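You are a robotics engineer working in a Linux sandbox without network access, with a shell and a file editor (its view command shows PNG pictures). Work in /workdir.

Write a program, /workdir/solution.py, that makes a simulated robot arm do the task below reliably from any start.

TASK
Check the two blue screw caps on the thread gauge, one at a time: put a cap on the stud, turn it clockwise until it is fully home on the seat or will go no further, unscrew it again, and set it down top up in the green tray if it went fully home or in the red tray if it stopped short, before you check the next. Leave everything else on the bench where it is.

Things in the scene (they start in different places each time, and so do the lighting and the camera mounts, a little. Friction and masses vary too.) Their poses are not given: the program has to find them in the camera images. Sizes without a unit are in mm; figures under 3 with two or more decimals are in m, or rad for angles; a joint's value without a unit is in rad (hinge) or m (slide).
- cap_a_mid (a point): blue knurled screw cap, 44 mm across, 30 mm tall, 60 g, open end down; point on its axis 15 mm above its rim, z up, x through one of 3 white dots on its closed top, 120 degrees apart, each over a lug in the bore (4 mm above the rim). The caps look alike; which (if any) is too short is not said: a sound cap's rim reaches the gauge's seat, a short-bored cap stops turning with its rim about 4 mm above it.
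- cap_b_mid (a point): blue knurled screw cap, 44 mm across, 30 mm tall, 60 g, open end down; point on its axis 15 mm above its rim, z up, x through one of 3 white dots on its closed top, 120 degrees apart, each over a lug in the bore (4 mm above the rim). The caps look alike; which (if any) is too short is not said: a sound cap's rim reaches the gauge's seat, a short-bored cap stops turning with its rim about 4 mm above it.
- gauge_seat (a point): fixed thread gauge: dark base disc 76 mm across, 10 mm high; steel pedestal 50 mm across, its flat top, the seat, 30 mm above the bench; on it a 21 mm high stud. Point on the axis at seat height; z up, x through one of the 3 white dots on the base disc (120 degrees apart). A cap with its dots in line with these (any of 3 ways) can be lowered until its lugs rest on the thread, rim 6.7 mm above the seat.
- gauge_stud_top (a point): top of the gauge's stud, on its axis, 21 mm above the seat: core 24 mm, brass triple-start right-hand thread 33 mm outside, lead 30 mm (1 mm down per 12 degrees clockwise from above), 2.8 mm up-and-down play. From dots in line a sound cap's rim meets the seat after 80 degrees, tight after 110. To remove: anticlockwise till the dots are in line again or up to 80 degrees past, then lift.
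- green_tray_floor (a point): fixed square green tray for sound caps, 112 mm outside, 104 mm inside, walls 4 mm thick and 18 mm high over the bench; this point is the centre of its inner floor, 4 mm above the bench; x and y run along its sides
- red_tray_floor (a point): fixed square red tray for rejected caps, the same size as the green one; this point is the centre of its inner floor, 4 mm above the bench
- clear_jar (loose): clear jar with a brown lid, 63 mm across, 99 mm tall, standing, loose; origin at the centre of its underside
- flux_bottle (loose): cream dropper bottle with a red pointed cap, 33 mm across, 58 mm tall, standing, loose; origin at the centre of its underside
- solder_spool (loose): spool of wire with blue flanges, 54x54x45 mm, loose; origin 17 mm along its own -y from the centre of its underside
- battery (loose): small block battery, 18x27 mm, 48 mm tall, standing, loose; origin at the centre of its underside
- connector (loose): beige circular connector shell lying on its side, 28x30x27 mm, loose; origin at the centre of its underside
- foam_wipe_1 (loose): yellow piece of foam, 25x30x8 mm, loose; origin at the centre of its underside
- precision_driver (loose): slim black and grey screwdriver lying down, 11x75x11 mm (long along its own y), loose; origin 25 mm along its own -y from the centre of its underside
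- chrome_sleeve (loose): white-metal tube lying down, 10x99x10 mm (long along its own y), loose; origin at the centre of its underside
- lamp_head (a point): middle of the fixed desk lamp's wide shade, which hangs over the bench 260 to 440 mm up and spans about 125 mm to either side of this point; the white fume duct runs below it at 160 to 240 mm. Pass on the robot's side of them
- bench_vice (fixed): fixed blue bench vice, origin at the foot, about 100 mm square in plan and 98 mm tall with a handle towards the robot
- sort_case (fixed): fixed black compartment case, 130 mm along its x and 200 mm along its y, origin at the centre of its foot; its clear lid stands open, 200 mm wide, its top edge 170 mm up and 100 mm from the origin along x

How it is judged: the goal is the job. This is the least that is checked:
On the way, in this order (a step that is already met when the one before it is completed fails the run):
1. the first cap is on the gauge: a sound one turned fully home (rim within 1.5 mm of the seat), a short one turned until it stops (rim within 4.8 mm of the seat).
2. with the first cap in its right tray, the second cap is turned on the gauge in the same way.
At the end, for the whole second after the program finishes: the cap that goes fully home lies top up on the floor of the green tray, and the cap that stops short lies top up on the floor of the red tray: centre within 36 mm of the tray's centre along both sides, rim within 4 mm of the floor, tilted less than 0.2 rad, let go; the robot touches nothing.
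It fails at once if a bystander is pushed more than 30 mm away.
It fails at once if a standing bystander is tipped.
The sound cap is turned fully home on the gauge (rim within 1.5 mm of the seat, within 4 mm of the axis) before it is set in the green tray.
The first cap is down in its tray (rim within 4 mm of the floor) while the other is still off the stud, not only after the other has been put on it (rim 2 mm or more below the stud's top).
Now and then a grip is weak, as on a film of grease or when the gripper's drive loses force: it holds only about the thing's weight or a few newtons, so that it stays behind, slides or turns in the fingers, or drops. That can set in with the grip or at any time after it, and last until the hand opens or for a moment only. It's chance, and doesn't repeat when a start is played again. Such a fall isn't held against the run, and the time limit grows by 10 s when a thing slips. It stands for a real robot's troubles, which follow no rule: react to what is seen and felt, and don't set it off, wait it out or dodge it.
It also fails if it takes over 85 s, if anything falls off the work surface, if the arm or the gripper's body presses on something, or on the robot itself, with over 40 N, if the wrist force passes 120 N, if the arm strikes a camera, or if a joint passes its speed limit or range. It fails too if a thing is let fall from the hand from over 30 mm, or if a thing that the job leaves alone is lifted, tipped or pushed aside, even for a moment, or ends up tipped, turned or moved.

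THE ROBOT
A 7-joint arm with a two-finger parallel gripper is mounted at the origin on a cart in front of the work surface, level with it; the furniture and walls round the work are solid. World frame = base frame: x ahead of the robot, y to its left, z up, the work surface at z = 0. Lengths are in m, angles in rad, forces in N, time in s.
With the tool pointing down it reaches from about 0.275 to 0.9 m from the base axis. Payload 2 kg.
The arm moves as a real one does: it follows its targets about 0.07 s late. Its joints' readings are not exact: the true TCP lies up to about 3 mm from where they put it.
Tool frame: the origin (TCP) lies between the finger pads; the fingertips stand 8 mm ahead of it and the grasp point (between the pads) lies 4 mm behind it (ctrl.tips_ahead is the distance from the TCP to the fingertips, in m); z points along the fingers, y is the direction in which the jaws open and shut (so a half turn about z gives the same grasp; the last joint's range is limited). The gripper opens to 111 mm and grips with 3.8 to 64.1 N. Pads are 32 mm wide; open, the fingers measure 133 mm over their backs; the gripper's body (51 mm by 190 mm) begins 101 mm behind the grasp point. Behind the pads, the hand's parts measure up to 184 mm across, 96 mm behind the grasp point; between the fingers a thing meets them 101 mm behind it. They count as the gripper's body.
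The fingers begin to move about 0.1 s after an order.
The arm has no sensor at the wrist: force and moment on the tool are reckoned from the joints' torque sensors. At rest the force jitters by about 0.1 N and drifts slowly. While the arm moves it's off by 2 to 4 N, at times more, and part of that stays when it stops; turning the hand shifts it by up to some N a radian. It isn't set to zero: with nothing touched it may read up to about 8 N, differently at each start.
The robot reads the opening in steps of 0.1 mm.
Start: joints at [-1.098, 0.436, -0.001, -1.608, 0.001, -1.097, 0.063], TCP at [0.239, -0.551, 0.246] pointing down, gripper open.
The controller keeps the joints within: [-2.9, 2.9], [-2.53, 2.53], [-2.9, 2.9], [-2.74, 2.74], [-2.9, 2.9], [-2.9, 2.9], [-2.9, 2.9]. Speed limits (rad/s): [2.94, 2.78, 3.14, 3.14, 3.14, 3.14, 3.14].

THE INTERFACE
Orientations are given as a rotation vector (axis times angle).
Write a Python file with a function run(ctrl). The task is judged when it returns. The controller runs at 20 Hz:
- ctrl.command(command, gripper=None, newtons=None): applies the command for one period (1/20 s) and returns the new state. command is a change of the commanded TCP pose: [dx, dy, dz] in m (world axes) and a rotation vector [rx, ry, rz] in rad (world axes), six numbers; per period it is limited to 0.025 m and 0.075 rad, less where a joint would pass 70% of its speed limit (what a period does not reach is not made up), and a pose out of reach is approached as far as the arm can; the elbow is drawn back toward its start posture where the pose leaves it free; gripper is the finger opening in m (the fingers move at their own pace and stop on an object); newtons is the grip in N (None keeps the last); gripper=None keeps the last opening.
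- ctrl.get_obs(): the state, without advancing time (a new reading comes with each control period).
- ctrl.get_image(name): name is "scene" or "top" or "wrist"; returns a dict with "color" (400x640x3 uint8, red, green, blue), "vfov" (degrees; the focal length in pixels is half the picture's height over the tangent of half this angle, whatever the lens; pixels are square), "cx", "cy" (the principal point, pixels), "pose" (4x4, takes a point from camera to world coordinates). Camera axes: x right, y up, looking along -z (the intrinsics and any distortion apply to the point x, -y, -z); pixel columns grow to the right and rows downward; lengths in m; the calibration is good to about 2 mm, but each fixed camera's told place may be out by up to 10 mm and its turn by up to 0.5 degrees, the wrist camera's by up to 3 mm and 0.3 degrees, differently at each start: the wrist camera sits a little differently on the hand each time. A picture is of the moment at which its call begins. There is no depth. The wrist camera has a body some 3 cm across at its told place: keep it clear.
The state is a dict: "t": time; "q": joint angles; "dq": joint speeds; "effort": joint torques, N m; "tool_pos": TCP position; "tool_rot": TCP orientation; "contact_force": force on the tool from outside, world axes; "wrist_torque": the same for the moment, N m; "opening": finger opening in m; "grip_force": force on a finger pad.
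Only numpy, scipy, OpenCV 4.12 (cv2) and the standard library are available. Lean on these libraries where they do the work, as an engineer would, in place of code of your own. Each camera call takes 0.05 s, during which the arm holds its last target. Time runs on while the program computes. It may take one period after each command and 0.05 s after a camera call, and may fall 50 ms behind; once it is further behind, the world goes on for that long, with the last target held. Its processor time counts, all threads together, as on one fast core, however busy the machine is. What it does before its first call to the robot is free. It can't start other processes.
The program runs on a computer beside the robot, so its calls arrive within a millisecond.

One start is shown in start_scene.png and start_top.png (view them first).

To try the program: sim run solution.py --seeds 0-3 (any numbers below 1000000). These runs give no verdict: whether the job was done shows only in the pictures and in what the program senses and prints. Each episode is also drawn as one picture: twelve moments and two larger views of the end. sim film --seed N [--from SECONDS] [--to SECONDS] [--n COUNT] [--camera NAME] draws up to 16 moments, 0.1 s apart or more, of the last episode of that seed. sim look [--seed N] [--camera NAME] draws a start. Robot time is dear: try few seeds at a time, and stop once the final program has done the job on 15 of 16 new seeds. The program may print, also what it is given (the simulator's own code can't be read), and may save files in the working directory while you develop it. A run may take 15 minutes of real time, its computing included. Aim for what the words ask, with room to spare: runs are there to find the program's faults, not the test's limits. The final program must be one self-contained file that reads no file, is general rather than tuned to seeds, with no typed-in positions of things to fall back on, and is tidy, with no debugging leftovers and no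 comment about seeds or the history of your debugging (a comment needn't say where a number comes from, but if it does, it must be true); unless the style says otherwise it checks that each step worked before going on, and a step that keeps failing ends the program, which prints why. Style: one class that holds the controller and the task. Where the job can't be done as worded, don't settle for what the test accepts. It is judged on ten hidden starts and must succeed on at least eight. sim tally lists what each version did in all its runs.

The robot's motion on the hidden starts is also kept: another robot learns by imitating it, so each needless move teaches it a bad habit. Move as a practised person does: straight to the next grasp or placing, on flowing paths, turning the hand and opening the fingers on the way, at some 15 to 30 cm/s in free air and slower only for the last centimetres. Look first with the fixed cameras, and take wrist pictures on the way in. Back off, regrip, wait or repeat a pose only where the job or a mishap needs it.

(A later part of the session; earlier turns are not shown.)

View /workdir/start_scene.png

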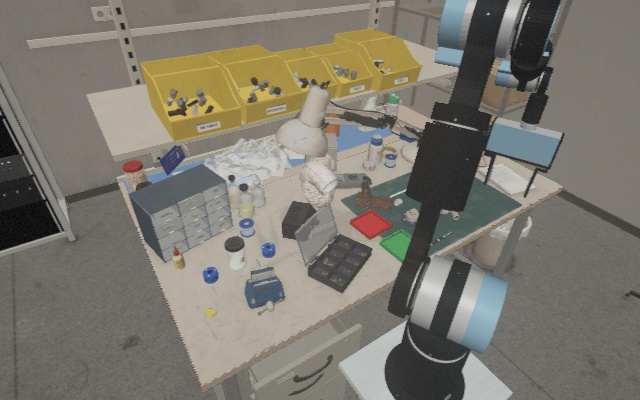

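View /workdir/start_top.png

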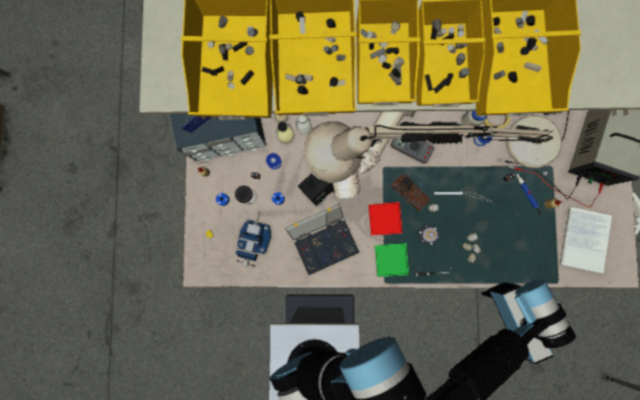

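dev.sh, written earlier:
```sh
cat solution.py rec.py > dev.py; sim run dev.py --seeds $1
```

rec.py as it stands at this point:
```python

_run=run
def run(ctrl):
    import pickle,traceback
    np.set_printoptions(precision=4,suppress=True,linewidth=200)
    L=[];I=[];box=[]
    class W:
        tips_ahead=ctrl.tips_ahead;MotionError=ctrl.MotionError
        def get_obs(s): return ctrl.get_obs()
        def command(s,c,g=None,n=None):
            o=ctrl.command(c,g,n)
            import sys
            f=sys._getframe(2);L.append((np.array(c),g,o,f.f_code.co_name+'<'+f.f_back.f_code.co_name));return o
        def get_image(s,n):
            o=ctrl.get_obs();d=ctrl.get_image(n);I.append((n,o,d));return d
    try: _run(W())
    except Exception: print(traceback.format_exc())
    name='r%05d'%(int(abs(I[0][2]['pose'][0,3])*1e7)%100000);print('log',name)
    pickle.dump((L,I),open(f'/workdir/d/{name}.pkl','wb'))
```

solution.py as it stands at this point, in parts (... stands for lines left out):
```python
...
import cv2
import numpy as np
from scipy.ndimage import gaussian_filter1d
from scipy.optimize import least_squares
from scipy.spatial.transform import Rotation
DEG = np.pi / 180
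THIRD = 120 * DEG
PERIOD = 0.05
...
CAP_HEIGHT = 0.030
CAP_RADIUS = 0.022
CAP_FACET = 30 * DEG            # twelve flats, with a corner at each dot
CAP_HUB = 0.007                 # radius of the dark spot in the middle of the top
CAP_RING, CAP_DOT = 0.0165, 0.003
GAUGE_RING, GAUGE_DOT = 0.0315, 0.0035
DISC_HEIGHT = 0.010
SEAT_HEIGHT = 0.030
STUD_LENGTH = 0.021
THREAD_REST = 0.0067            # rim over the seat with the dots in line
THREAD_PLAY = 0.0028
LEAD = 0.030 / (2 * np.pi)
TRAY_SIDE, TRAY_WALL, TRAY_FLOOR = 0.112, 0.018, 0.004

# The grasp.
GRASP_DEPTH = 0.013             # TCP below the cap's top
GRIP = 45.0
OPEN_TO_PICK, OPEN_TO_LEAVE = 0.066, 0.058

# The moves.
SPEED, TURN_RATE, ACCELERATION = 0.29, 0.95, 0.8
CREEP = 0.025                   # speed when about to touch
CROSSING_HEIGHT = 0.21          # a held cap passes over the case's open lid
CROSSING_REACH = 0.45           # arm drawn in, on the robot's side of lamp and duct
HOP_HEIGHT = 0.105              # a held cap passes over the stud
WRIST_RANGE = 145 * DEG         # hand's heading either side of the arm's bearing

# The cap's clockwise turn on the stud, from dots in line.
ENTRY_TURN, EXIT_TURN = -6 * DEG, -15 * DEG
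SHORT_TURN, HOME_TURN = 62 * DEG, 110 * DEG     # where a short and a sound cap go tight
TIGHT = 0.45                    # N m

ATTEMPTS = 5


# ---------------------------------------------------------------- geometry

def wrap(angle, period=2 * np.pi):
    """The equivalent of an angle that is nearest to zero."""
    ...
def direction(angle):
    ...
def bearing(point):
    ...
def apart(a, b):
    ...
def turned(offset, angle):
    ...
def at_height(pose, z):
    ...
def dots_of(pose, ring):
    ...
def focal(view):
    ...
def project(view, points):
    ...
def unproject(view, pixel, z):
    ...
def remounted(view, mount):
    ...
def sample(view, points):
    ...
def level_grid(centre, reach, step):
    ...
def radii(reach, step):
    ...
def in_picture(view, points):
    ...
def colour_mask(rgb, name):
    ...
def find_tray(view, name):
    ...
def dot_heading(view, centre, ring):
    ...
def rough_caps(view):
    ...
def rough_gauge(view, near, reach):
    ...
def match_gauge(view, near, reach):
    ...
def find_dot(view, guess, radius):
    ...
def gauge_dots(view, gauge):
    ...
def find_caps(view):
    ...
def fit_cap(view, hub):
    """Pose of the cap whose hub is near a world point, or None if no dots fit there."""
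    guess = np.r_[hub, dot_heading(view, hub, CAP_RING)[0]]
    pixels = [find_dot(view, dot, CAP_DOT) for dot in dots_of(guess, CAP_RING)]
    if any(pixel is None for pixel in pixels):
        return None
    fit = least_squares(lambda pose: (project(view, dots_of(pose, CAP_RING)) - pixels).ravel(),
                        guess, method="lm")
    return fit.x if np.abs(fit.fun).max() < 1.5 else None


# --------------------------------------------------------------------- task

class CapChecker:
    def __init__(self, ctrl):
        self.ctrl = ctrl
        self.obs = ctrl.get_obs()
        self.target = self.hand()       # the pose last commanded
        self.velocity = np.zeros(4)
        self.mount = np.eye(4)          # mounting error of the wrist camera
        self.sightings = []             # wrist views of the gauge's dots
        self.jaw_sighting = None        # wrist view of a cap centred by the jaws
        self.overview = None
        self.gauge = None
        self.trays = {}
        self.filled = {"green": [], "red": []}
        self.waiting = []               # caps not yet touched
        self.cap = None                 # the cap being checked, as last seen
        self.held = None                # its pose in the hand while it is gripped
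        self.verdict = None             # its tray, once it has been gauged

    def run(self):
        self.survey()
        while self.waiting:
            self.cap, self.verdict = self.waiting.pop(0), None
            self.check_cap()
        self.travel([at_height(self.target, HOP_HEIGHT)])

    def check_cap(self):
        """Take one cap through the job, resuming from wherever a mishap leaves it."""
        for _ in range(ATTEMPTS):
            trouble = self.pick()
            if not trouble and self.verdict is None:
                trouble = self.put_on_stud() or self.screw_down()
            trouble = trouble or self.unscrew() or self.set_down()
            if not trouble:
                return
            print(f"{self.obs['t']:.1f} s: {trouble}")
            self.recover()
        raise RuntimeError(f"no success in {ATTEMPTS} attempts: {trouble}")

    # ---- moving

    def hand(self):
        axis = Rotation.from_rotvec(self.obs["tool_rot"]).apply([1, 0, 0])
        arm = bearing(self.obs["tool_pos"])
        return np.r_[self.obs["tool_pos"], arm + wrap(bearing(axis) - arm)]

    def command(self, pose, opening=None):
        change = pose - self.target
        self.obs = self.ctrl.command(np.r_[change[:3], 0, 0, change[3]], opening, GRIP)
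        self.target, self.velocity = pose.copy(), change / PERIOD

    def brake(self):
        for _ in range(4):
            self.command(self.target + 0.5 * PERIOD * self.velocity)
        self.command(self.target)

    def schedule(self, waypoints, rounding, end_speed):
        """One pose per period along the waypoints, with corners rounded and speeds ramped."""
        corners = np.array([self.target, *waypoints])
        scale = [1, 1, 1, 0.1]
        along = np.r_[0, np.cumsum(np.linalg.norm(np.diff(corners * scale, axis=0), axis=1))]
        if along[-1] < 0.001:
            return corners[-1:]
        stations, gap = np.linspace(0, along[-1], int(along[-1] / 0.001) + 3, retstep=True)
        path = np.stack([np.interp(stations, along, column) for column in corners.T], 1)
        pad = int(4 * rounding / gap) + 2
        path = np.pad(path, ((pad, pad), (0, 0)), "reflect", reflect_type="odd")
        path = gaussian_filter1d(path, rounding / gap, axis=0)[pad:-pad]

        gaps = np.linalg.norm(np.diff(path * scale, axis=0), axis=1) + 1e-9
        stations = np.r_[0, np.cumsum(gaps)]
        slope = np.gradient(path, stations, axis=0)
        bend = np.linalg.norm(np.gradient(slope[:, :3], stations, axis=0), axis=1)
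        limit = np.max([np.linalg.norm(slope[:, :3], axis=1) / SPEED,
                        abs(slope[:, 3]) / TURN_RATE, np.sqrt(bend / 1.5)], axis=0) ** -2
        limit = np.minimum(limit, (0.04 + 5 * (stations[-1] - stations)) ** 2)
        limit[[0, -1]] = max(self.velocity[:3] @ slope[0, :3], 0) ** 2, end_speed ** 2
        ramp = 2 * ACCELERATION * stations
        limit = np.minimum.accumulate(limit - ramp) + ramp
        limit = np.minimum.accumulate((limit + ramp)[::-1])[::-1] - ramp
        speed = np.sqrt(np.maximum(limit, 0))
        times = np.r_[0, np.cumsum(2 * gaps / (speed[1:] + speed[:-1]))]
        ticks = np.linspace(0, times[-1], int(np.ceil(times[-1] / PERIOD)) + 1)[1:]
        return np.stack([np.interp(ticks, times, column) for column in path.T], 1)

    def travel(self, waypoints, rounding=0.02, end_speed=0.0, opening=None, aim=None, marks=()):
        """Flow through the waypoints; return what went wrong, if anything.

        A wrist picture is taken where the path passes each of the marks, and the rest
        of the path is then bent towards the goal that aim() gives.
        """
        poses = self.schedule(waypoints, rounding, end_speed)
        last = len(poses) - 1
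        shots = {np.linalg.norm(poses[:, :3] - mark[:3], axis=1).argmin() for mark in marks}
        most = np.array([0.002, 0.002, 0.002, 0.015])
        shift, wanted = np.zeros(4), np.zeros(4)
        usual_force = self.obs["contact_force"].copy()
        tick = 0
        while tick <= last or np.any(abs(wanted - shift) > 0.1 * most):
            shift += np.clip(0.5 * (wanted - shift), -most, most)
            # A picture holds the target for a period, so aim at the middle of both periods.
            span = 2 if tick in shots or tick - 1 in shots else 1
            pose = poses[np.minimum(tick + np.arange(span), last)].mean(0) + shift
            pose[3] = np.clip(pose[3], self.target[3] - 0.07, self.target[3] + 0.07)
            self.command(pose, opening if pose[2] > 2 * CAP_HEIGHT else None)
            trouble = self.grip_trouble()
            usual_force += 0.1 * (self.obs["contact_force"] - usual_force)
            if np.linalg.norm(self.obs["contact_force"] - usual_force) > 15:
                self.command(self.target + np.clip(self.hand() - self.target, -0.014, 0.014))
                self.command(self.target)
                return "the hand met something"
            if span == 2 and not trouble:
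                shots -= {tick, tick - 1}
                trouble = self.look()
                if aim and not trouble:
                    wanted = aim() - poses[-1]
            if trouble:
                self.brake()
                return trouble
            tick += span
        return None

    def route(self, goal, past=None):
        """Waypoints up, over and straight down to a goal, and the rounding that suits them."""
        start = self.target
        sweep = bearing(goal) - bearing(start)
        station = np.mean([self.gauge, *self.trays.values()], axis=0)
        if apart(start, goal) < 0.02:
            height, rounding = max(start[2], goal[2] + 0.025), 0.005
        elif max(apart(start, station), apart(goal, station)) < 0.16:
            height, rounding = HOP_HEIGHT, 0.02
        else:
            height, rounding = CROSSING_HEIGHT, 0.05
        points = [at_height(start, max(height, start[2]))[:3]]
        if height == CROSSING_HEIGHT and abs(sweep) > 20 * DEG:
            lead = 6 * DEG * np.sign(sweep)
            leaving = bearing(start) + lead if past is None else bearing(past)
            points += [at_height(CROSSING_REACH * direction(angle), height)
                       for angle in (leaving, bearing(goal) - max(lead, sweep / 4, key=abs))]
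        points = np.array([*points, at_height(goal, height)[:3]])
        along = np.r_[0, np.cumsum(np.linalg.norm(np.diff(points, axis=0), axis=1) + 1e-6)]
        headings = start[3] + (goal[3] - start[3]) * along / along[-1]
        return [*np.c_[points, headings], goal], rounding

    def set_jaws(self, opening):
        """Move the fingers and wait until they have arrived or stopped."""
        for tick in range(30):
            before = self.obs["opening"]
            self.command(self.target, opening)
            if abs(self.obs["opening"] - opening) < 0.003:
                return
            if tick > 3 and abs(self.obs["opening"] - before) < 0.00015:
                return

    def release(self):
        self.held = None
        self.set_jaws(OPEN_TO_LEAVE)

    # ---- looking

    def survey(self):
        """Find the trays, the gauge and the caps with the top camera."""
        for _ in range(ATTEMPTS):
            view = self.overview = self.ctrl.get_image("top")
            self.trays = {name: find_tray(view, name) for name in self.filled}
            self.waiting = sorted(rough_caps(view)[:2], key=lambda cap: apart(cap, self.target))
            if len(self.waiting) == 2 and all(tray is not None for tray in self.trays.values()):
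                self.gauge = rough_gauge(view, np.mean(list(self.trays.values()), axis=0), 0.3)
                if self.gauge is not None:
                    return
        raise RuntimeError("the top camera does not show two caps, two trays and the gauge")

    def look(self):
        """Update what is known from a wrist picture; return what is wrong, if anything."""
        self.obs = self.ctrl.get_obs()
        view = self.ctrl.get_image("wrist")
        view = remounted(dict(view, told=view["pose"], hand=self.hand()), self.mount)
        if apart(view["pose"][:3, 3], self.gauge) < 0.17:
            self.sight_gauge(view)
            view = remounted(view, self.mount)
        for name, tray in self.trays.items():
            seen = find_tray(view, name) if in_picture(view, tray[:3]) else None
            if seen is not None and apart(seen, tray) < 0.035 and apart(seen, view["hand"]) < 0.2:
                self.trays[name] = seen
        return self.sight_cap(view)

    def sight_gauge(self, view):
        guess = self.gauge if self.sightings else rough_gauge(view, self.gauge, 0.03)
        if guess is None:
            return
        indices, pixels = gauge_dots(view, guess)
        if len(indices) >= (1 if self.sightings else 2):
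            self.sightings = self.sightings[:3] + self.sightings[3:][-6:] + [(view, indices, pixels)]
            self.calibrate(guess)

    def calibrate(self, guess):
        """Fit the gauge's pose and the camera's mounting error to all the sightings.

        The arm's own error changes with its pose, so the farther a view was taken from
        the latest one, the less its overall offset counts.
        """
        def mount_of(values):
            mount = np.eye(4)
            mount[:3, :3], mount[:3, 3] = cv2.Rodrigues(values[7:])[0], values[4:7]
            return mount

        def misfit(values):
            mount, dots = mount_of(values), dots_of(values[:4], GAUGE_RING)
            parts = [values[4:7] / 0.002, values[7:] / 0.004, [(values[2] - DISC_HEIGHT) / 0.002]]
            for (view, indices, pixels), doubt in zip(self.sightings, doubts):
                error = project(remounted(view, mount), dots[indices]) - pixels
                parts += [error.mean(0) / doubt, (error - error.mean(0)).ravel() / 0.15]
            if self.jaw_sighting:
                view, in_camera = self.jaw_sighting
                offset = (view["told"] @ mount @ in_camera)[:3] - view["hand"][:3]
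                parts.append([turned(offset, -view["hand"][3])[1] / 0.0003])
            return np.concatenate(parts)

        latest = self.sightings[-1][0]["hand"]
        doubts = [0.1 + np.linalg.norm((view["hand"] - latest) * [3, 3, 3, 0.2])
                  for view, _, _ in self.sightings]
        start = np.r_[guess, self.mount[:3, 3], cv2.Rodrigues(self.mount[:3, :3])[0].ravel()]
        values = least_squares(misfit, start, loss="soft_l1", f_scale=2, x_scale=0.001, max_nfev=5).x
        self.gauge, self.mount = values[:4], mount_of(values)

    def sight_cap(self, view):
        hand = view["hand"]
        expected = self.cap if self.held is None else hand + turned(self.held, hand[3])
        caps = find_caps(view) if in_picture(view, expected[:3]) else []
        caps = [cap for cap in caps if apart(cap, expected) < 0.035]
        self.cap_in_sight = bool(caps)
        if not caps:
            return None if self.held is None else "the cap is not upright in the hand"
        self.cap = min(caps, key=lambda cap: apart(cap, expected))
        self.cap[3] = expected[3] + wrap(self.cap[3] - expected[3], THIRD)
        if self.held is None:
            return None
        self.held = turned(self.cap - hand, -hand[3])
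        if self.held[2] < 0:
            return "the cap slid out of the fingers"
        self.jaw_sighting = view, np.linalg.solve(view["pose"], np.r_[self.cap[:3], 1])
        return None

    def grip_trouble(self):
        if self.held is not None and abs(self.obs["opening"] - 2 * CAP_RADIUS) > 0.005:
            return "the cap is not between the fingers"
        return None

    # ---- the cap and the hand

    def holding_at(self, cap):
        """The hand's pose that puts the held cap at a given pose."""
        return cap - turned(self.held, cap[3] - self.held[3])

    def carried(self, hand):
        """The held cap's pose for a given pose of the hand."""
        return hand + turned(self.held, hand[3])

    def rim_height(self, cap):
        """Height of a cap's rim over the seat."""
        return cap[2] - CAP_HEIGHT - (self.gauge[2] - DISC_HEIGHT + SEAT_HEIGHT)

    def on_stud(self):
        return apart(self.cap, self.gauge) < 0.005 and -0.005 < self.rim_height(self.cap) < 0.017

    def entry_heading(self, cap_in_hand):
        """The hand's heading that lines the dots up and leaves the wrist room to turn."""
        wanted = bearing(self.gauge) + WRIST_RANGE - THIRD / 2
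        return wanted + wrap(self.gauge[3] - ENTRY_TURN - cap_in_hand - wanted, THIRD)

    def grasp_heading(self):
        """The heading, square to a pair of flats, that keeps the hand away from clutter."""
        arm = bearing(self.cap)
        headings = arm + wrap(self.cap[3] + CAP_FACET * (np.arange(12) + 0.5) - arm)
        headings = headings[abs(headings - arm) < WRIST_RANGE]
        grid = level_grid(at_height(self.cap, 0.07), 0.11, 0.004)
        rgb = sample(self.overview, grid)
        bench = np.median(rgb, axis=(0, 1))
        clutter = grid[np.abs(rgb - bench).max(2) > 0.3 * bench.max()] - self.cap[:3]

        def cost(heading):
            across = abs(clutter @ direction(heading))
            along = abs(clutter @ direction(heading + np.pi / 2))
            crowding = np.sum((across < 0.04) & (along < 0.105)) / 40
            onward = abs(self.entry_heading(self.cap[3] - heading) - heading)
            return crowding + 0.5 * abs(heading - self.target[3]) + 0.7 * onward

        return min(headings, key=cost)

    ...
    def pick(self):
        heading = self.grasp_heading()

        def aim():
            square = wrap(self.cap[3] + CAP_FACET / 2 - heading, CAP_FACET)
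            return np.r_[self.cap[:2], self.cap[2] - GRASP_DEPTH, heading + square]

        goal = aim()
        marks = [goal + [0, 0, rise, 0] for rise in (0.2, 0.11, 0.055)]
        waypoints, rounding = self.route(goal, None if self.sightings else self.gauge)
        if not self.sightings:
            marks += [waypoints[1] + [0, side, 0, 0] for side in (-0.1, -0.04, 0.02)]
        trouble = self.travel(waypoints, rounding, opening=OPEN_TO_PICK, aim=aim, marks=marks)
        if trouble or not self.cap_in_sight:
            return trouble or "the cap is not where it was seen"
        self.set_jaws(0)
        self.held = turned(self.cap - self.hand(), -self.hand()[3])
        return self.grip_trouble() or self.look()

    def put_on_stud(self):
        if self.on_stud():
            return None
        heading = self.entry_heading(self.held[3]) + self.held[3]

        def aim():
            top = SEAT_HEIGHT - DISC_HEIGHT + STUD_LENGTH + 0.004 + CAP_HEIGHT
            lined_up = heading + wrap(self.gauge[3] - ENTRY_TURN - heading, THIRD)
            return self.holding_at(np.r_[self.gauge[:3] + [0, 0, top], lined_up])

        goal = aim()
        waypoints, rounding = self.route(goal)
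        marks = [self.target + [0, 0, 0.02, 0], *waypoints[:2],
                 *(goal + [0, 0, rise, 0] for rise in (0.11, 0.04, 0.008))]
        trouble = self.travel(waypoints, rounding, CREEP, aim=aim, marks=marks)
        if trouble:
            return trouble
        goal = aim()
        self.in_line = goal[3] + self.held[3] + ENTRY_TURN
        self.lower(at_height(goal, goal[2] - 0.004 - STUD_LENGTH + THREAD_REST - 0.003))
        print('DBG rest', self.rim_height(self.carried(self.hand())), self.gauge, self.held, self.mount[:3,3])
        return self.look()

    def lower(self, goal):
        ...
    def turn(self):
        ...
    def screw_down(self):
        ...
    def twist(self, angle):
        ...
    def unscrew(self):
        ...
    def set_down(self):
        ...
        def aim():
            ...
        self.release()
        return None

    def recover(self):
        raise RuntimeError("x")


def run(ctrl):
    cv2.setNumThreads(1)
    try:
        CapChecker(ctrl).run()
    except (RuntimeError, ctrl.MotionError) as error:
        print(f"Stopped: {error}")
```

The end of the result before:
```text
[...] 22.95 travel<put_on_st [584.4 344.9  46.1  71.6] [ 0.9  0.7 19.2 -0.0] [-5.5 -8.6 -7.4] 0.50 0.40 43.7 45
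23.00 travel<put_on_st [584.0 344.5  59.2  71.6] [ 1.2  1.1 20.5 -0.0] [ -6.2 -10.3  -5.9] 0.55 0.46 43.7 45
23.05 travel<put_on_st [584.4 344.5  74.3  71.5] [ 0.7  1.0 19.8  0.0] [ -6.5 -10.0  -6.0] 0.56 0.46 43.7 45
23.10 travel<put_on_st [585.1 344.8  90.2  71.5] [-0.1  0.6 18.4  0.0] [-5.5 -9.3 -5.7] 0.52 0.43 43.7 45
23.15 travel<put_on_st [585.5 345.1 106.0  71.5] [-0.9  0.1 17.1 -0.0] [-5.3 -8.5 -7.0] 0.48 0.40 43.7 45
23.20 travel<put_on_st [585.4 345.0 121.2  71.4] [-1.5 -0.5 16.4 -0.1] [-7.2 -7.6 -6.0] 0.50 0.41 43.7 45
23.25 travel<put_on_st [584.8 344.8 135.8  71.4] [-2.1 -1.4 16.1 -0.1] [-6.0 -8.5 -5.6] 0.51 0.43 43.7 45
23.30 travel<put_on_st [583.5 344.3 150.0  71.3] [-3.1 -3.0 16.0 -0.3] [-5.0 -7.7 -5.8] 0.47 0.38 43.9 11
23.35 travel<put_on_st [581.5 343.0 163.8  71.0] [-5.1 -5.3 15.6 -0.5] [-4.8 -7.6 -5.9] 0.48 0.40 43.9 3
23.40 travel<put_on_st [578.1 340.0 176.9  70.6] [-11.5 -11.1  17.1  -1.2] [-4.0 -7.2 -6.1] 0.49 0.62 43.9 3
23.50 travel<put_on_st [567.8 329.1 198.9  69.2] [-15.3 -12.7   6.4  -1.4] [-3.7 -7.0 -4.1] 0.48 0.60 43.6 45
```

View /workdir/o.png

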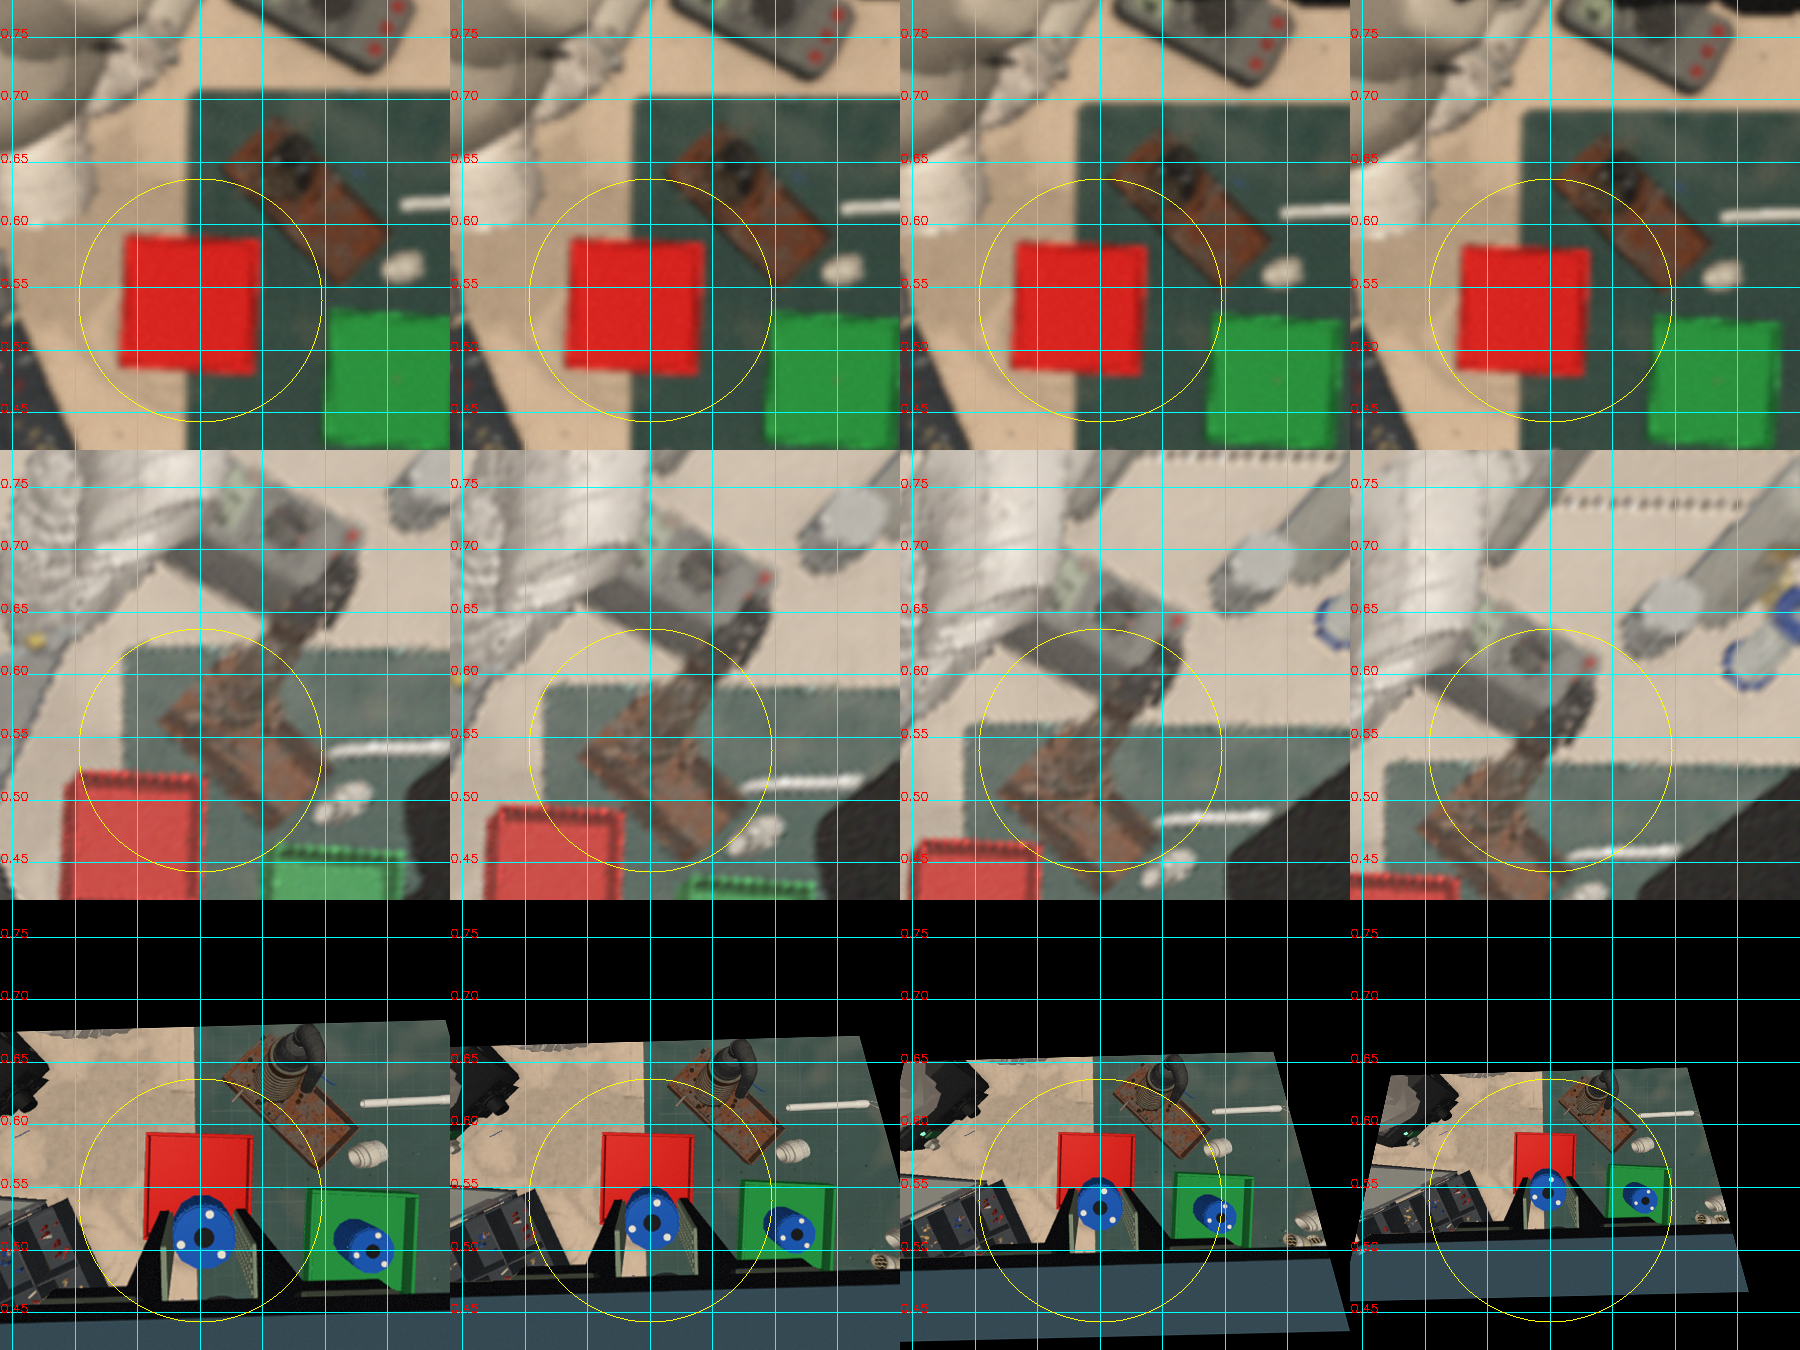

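```bash
cd /workdir; python3 - <<'E'
s=open('solution.py').read()
def rep(a,b):
    global s
    assert s.count(a)==1,a
    s=s.replace(a,b)
def sec(a,b,t):
    global s
    i=s.index(a);j=s.index(b,i);s=s[:i]+t+s[j:]
rep('GRASP_DEPTH = 0.013','GRASP_DEPTH = 0.016')
rep('HOP_HEIGHT = 0.105','HOP_HEIGHT = 0.095')
rep('THREAD_PLAY = 0.0028\n','THREAD_PLAY = 0.0028\nSHORTFALL = 0.004               # rim over the seat where a short cap stops\n')
rep('CREEP = 0.025                   # speed when about to touch','CREEP, TOUCH = 0.04, 0.012      # speeds on the stud and when about to touch down\nHOVER = 0.005                   # gap at which a free move ends and creeping begins')
sec('ENTRY_TURN, EXIT','ATTEMPTS =','''ENTRY_TURN, EXIT_TURN = -6 * DEG, -12 * DEG
HOME_TURN = 103 * DEG           # a short cap goes tight before this, a sound one after
LAST_TURN = 135 * DEG
TIGHT = 0.4                     # N m of rise in the turning moment

''')
rep('''        self.verdict = None             # its tray, once it has been gauged
''','''        self.cap_in_sight = False       # whether the latest wrist picture showed it
        self.stand = None               # where it last stood, off the gauge
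        self.verdict = None             # its tray, once it has been gauged
        self.free_force = 0.0           # vertical force read with nothing touched
''')
sec('    def check_cap','    # ---- moving','''    def check_cap(self):
        """Take one cap through the job, resuming from wherever a mishap leaves it."""
        earlier = None
        for _ in range(ATTEMPTS):
            trouble = self.pick() if self.held is None else None
            if not trouble and self.verdict is None:
                trouble = self.put_on_stud() or self.screw_down()
            trouble = trouble or self.unscrew() or self.set_down()
            if trouble:
                print(f"{self.obs['t']:.1f} s: {trouble}")
                self.recover(again=trouble == earlier)
                earlier = trouble
            if self.in_tray():
                self.filled[self.verdict].append(self.cap)
                return
        raise RuntimeError(f"no success in {ATTEMPTS} attempts: {trouble}")

''')
rep('''        if apart(start, goal) < 0.02:
''','''        if apart(start, goal) < 0.004 and self.held is None:
            return [goal], 0.005
        if apart(start, goal) < 0.02:
''')
rep('goal[2] + 0.025), 0.005','goal[2] + 0.035), 0.005')
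rep('height, rounding = HOP_HEIGHT, 0.02','height, rounding = max(HOP_HEIGHT, goal[2] + 0.035), 0.018')
rep('''        if apart(start, goal) < 0.004 and self.held is None:''','''        if np.linalg.norm((goal - start) * [1, 1, 0.1, 0]) < 0.005 and self.held is None:''')
sec('    def look(self)','        if apart(view["pose"]','''    def wrist_view(self):
        self.obs = self.ctrl.get_obs()
        view = self.ctrl.get_image("wrist")
        return remounted(dict(view, told=view["pose"], hand=self.hand()), self.mount)

    def look(self):
        """Update what is known from a wrist picture; return what is wrong, if anything."""
        view = self.wrist_view()
''')
rep('hand + turned(self.held, hand[3])\n        caps','self.carried(hand)\n        caps')
sec('        if self.held[2] < 0:','    # ---- the cap and','''        if self.held[2] < -self.ctrl.tips_ahead:
            self.held = None
            return "the cap slid out of the fingers"
        if self.held[2] < GRASP_DEPTH - 0.006 and self.just_lifted():
            return "the cap is staying behind"
        self.jaw_sighting = view, np.linalg.solve(view["pose"], np.r_[self.cap[:3], 1])
        return None

    def grip_trouble(self):
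        """What the fingers feel to be wrong. A weak grip counts where it can be renewed."""
        if self.held is None:
            return None
        if abs(self.obs["opening"] - 2 * CAP_RADIUS) > 0.005:
            self.held = None
            return "the cap is not between the fingers"
        if self.obs["grip_force"] < GRIP / 3 and (self.just_lifted() or self.on_stud()):
            return "the grip is weak"
        return None

    def find_again(self):
        """Look for the cap from where the hand is, then from above, then with the arm aside."""
        others = self.waiting + self.filled["green"] + self.filled["red"]
        here = bearing(self.target)
        vantages = [np.r_[at_height(CROSSING_REACH * direction(angle), CROSSING_HEIGHT), angle]
                    for angle in (here, here - np.copysign(40 * DEG, here))]
        for vantage in (self.target, at_height(self.target, CROSSING_HEIGHT), *vantages):
            self.travel([vantage])
            for caps in (find_caps(self.wrist_view()), rough_caps(self.ctrl.get_image("top"))):
                caps = [cap for cap in caps if all(apart(cap, other) > 0.03 for other in others)]
                if caps:
                    self.cap = min(caps, key=lambda cap: apart(cap, self.target))
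                    return
        raise RuntimeError("the cap is nowhere to be seen standing top up")

''')
sec('    def rim_height','    def entry_heading','''    def cap_now(self):
        return self.cap if self.held is None else self.carried(self.hand())

    def top_at(self, rim):
        """Height of the top of a cap whose rim is so far over the seat."""
        return self.gauge[2] - DISC_HEIGHT + SEAT_HEIGHT + rim + CAP_HEIGHT

    def rim(self):
        """Height of the cap's rim over the seat."""
        return self.cap_now()[2] - self.top_at(0)

    def turn(self):
        """The cap's clockwise turn from dots in line; its height tells which third it is in."""
        rough = max(THREAD_REST - max(self.rim(), 0), 0) / LEAD + 20 * DEG
        return rough + wrap(self.gauge[3] - self.cap_now()[3] - rough, THIRD)

    def on_stud(self):
        return apart(self.cap_now(), self.gauge) < 0.005 and self.rim() < STUD_LENGTH - 0.008

    def just_lifted(self):
        return (self.stand is not None and apart(self.target, self.stand) < 0.01
                and self.target[2] < self.stand[2] + 0.06)

    def in_tray(self):
        if self.verdict is None or self.held is not None:
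            return False
        tray = self.trays[self.verdict]
        offset = turned(self.cap - tray, -tray[3])[:3] - [0, 0, CAP_HEIGHT]
        return bool(np.all(abs(offset) < [0.033, 0.033, 0.007]))

''')
rep('''        grid = level_grid(at_height(self.cap, 0.07)''','''        if self.on_stud():
            in_line = headings + self.turn() - arm
            room = (in_line < WRIST_RANGE) & (in_line - LAST_TURN > -WRIST_RANGE)
            return min(headings[room], key=lambda heading: abs(heading - self.target[3]))
        grid = level_grid(at_height(self.cap, 0.07)''')
sec('        self.set_jaws(0)','\n\ndef run(ctrl)','''        self.free_force = self.obs["contact_force"][2]
        if apart(self.cap, self.gauge) > 2 * CAP_RADIUS:
            self.stand = self.cap
        self.set_jaws(0)
        self.held = turned(self.cap - self.hand(), -self.hand()[3])
        return self.grip_trouble() or self.look()

    def put_on_stud(self):
        if self.on_stud():
            return None
        heading = self.entry_heading(self.held[3]) + self.held[3]

        def aim(rim=STUD_LENGTH + HOVER):
            lined_up = heading + wrap(self.gauge[3] - ENTRY_TURN - heading, THIRD)
            return self.holding_at(np.r_[self.gauge[:2], self.top_at(rim), lined_up])

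        goal = aim()
        waypoints, rounding = self.route(goal)
        marks = [self.target + [0, 0, 0.03, 0], *waypoints[:2],
                 *(goal + [0, 0, rise, 0] for rise in (0.11, 0.045, 0.012))]
        trouble = self.travel(waypoints, rounding, CREEP, aim=aim, marks=marks)
        if trouble:
            return trouble
        self.lower(aim(THREAD_REST))
        trouble = self.look() or self.grip_trouble()
        if trouble or not self.on_stud():
            return trouble or "the cap did not go down over the stud"
        if self.held[2] < GRASP_DEPTH / 3:
            return "the cap has slid to the fingertips"
        return None

    def screw_down(self):
        """Turn the cap until it is tight, and judge it by how far it went."""
        self.command(self.target + [0, 0, THREAD_PLAY / 2, 0])
        moments, rise = [], 0.0
        while rise < TIGHT and self.turn() < LAST_TURN:
            trouble = self.twist(-3 * DEG if rise < TIGHT / 3 else -1.5 * DEG, 0)
            if trouble:
                return trouble
            # The reading drifts as the hand turns, so only its recent rise counts.
            moments.append(self.obs["wrist_torque"][2])
            rise = moments[-1] - min(moments[-16:])
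        self.command(np.r_[self.target[:3], self.hand()[3]])
        trouble = self.look_on_stud()
        if trouble:
            return trouble
        if self.turn() < (THREAD_REST - SHORTFALL + THREAD_PLAY / 2) / LEAD:
            return self.unscrew() or "the cap jammed at the start of the thread"
        self.verdict = "green" if self.turn() > HOME_TURN else "red"
        print(f"{self.obs['t']:.1f} s: stopped after {self.turn() / DEG:.0f} degrees with the rim "
              f"{1000 * self.rim():.1f} mm over the seat: {self.verdict} tray")
        return None

    def unscrew(self):
        if not self.on_stud():
            return None
        while self.turn() > EXIT_TURN + 4 * DEG:
            trouble = self.twist(4 * DEG, SHORTFALL if self.verdict == "red" else 0)
            if trouble:
                return trouble
        self.command(self.target)
        trouble = self.look_on_stud()
        clear = self.target[2] + STUD_LENGTH + HOVER - self.rim()
        while not trouble and self.target[2] < clear:
            self.command(self.target + [0, 0, 1.5 * CREEP * PERIOD, 0])
            trouble = self.grip_trouble()
            if self.obs["contact_force"][2] - self.free_force < -15:
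                self.command(at_height(self.target, self.hand()[2]))
                trouble = "the cap is caught on the thread"
        return trouble

    def set_down(self):
        """Stand the cap in its half of the tray, beside any cap that is already there."""
        tray, filled = self.trays[self.verdict], self.filled[self.verdict]
        heading = self.target[3] + wrap(tray[3] - self.target[3], np.pi / 2)
        side = bearing(-tray) + wrap(heading - bearing(-tray), np.pi)
        if filled:
            side = bearing(tray - filled[0])
            side += wrap(tray[3] - side, np.pi / 2)
            heading = self.target[3] + wrap(side - self.target[3], np.pi)
        if abs(heading - bearing(tray)) > WRIST_RANGE + 10 * DEG:
            heading -= np.copysign(np.pi, heading - bearing(tray))

        def aim(gap=HOVER):
            spot = self.trays[self.verdict][:3] + (CAP_RADIUS + 0.0025) * direction(side)
            return self.holding_at(np.r_[spot + [0, 0, CAP_HEIGHT + gap], heading + self.held[3]])

        waypoints, rounding = self.route(aim())
        marks = [(waypoints[0] + waypoints[1]) / 2, aim(0.04)]
        trouble = self.travel(waypoints, rounding, CREEP, aim=aim, marks=marks)
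        if trouble:
            return trouble
        self.lower(aim(0))
        self.release()
        self.look()
        if not (self.cap_in_sight and self.in_tray()):
            return "the cap is not standing in its tray"
        return None

    def recover(self, again):
        """Get ready to try again: keep a good grip, else stand the cap up and let go."""
        if self.held is not None:
            doubtful = self.look() or self.grip_trouble()
            if not (doubtful or again or self.just_lifted() or self.on_stud()):
                return
        if self.held is not None and not self.on_stud():
            goal = self.holding_at(np.r_[self.stand[:3], self.target[3] + self.held[3]])
            above = goal + [0, 0, HOVER, 0]
            near, stand, self.stand = self.just_lifted(), self.stand, None
            if near:
                self.travel([at_height(above, min(above[2], self.target[2]))])
            elif self.travel(*self.route(above)) and self.held is not None:
                raise RuntimeError("the way back with the cap is blocked")
            self.stand = stand
            if self.held is not None:
                self.lower(goal)
        self.release()
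        self.find_again()

    # ---- moves in contact

    def lower(self, goal):
        """Creep down to where the cap should touch, and a little further until it does."""
        self.command(self.target - [0, 0, 0.5 * CREEP * PERIOD, 0])
        self.free_force = self.obs["contact_force"][2]
        while self.target[2] > goal[2] - 0.004:
            steer = np.clip(0.3 * (goal - self.hand())[:2], -0.0002, 0.0002)
            speed = CREEP if self.target[2] > goal[2] + 0.003 else TOUCH
            self.command(self.target + np.r_[steer, -speed * PERIOD, 0])
            if self.obs["contact_force"][2] - self.free_force > 4.5:
                self.command(at_height(self.target, self.hand()[2]))
                return

    def twist(self, angle, lowest_rim):
        """One period's turn about the cap's axis, following the thread and yielding in height."""
        force = self.obs["contact_force"][2] - self.free_force
        give = np.clip(0.00002 * (force - np.clip(force, -4, 4)), -0.0005, 0.0005)
        on_thread = THREAD_REST + THREAD_PLAY / 2 - LEAD * self.turn() > lowest_rim
        feed = LEAD * angle if on_thread and give * angle >= 0 else 0
        self.command(self.holding_at(self.carried(self.target) + [0, 0, feed + give, angle]))
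        trouble = self.grip_trouble()
        if not trouble and abs(self.cap_now()[3] - self.cap[3]) > 48 * DEG:
            trouble = self.look_on_stud()
        return trouble

    def look_on_stud(self):
        before = self.held[3]
        trouble = self.look()
        if not trouble and abs(self.held[3] - before) > 8 * DEG:
            trouble = "the cap turned in the fingers"
        return trouble
''')
open('solution.py','w').write(s)
r=open('rec.py').read()
r=r.replace("    try: _run","""    for nm in ('pick','put_on_stud','screw_down','set_down'):
        def mk(f,nm=nm):
            def g(s):
                r=f(s);U=np.array([1e3,1e3,1e3,1/DEG])
                print('  #',nm,round(s.obs['t'],1),'hand',(s.hand()*U).round(1),'held',None if s.held is None else (s.held*U).round(1),*(('rim',round(s.rim()*1e3,1),'off',round(apart(s.cap,s.gauge)*1e3,1),'mnt',(s.mount[:3,3]*1e3).round(1),len(s.sightings)) if nm!='set_down' else ((s.cap-s.trays[s.verdict])*U).round(1)));return r
            return g
        setattr(CapChecker,nm,mk(getattr(CapChecker,nm)))
    try: _run""").replace("print('log',name)","print('log',name,'weak',[round(o['t'],2) for c,g,o,w in L if abs(o['opening']-.044)<.002 and o['grip_force']<20 and 'set_jaws' not in w][:20],'gaps',[round(b[2]['t'],2) for a,b in zip(L,L[1:]) if b[2]['t']-a[2]['t']>.11])")
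open('rec.py','w').write(r)
E
sh dev.sh 11,15,1,2
```

```text
seed 11: ran (5.4 s)
  peaks (forces smoothed over 0.04 s; joint_speed as a share of its limit): {'wrist_N': 3.19, 'joint_speed': 0.23}
  printed:
      # pick 3.8 hand [596.4 130.9  11.5 -43.8] held None rim -34.6 off 386.3 mnt [0. 0. 0.] 0
    3.8 s: the cap is not where it was seen
    Traceback (most recent call last):
      File "/workdir/dev.py", line 857, in run
        try: _run(W())
             ~~~~^^^^^
      File "/workdir/dev.py", line 832, in run
        CapChecker(ctrl).run()
        ~~~~~~~~~~~~~~~~~~~~^^
      File "/workdir/dev.py", line 333, in run
        self.check_cap()
        ~~~~~~~~~~~~~~^^
      File "/workdir/dev.py", line 340, in check_cap
        trouble = self.pick() if self.held is None else None
                  ~~~~~~~~~^^
      File "/workdir/dev.py", line 853, in g
        r=f(s);U=np.array([1e3,1e3,1e3,1/DEG])
      File "/workdir/dev.py", line 672, in pick
        marks += [waypoints[1] + [0, side, 0, 0] for side in (-0.1, -0.04, 0.02)]
                  ~~~~~~~~~^^^
    IndexError: list index out of range
    
    log r90373 weak [] gaps []
seed 15: ran (5.5 s)
  peaks (forces smoothed over 0.04 s; joint_speed as a share of its limit): {'wrist_N': 3.26, 'joint_speed': 0.22}
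  printed:
      # pick 3.9 hand [631.6 129.4  15.7  44.9] held None rim -30.0 off 374.9 mnt [0. 0. 0.] 0
    3.9 s: the cap is not where it was seen
    Traceback (most recent call last):
      File "/workdir/dev.py", line 857, in run
        try: _run(W())
             ~~~~^^^^^
      File "/workdir/dev.py", line 832, in run
        CapChecker(ctrl).run()
        ~~~~~~~~~~~~~~~~~~~~^^
      File "/workdir/dev.py", line 333, in run
        self.check_cap()
        ~~~~~~~~~~~~~~^^
      File "/workdir/dev.py", line 340, in check_cap
        trouble = self.pick() if self.held is None else None
                  ~~~~~~~~~^^
      File "/workdir/dev.py", line 853, in g
        r=f(s);U=np.array([1e3,1e3,1e3,1/DEG])
      File "/workdir/dev.py", line 672, in pick
        marks += [waypoints[1] + [0, side, 0, 0] for side in (-0.1, -0.04, 0.02)]
                  ~~~~~~~~~^^^
    IndexError: list index out of range
    
    log r62563 weak [] gaps []
seed 1: ran (14.0 s)
  peaks (forces smoothed over 0.04 s; joint_speed as a share of its limit): {'wrist_N': 43.68, 'joint_speed': 0.5}
  printed:
      # pick 4.2 hand [627.  135.8  15.6 -54.3] held [ 0.6  2.6 15.1 45.2] rim -29.3 off 466.0 mnt [0. 0. 0.] 0
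      # put_on_stud 7.7 hand [ 374.3 -255.6   64.9   14.9] held [ 0.2  2.9 15.  45. ] rim 19.9 off 0.1 mnt [0. 0. 0.] 0
    7.7 s: the cap did not go down over the stud
      # put_on_stud 8.8 hand [ 375.1 -256.2   64.4   15. ] held [ 0.2  2.9 15.1 44.9] rim 19.5 off 0.9 mnt [0. 0. 0.] 0
    8.8 s: the cap did not go down over the stud
    Traceback (most recent call last):
      File "/workdir/dev.py", line 857, in run
        try: _run(W())
             ~~~~^^^^^
      File "/workdir/dev.py", line 832, in run
        CapChecker(ctrl).run()
        ~~~~~~~~~~~~~~~~~~~~^^
      File "/workdir/dev.py", line 333, in run
        self.check_cap()
        ~~~~~~~~~~~~~~^^
      File "/workdir/dev.py", line 340, in check_cap
        trouble = self.pick() if self.held is None else None
                  ~~~~~~~~~^^
      File "/workdir/dev.py", line 853, in g
        r=f(s);U=np.array([1e3,1e3,1e3,1/DEG])
      File "/workdir/dev.py", line 672, in pick
        marks += [waypoints[1] + [0, side, 0, 0] for side in (-0.1, -0.04, 0.02)]
                  ~~~~~~~~~^^^
    IndexError: list index out of range
    
    log r16145 weak [] gaps [7.8, 8.95]
seed 2: ran (31.55 s)
  peaks (forces smoothed over 0.04 s; joint_speed as a share of its limit): {'wrist_N': 21.97, 'joint_speed': 0.37}
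  printed:
      # pick 4.2 hand [606.9 138.8  13.6  53.4] held [  -0.5   -0.3   16.  -105.1] rim -30.5 off 464.1 mnt [0.5 0.3 0. ] 1
      # put_on_stud 8.2 hand [ 379.7 -270.6   49.9   61. ] held [   3.3   -0.6   17.1 -104.6] rim 8.0 off 1.1 mnt [0.5 3.5 1.8] 5
    11.2 s: stopped after 123 degrees with the rim -0.4 mm over the seat: green tray
      # screw_down 11.2 hand [ 381.9 -266.8   42.9  -71.4] held [   0.7   -0.6   16.6 -105.5] rim -0.4 off 2.1 mnt [1.  0.2 1.1] 8
      # set_down 15.4 hand [ 540.6 -224.5   17.6   83.5] held None 3.0 24.2 29.7 -16.3
      # pick 19.6 hand [592.7 341.9  13.9  56.2] held [  0.1   0.7  16.1 -15.3] rim -29.3 off 646.3 mnt [0.1 3.8 1.7] 10
      # put_on_stud 24.1 hand [ 380.8 -268.4   50.4   88.9] held [  0.2   0.7  16.2 -15.3] rim 7.3 off 1.1 mnt [0.1 3.8 1.7] 10
    25.9 s: stopped after 80 degrees with the rim 4.3 mm over the seat: red tray
      # screw_down 25.9 hand [ 381.2 -269.5   47.5    3. ] held [  0.2   0.7  16.2 -15.3] rim 4.3 off 0.3 mnt [0.1 3.8 1.7] 10
      # set_down 29.5 hand [ 464.1 -386.8   17.7   85. ] held None 1.9 24.3 29.4 74.7
    log r13930 weak [] gaps []
seed 1 drawn, picture: /workdir/pics/film_12_1.png
seed 2 drawn, picture: /workdir/pics/film_12_2.png
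seed 11 drawn, picture: /workdir/pics/film_12_11.png
seed 15 drawn, picture: /workdir/pics/film_12_15.png
4 run
```

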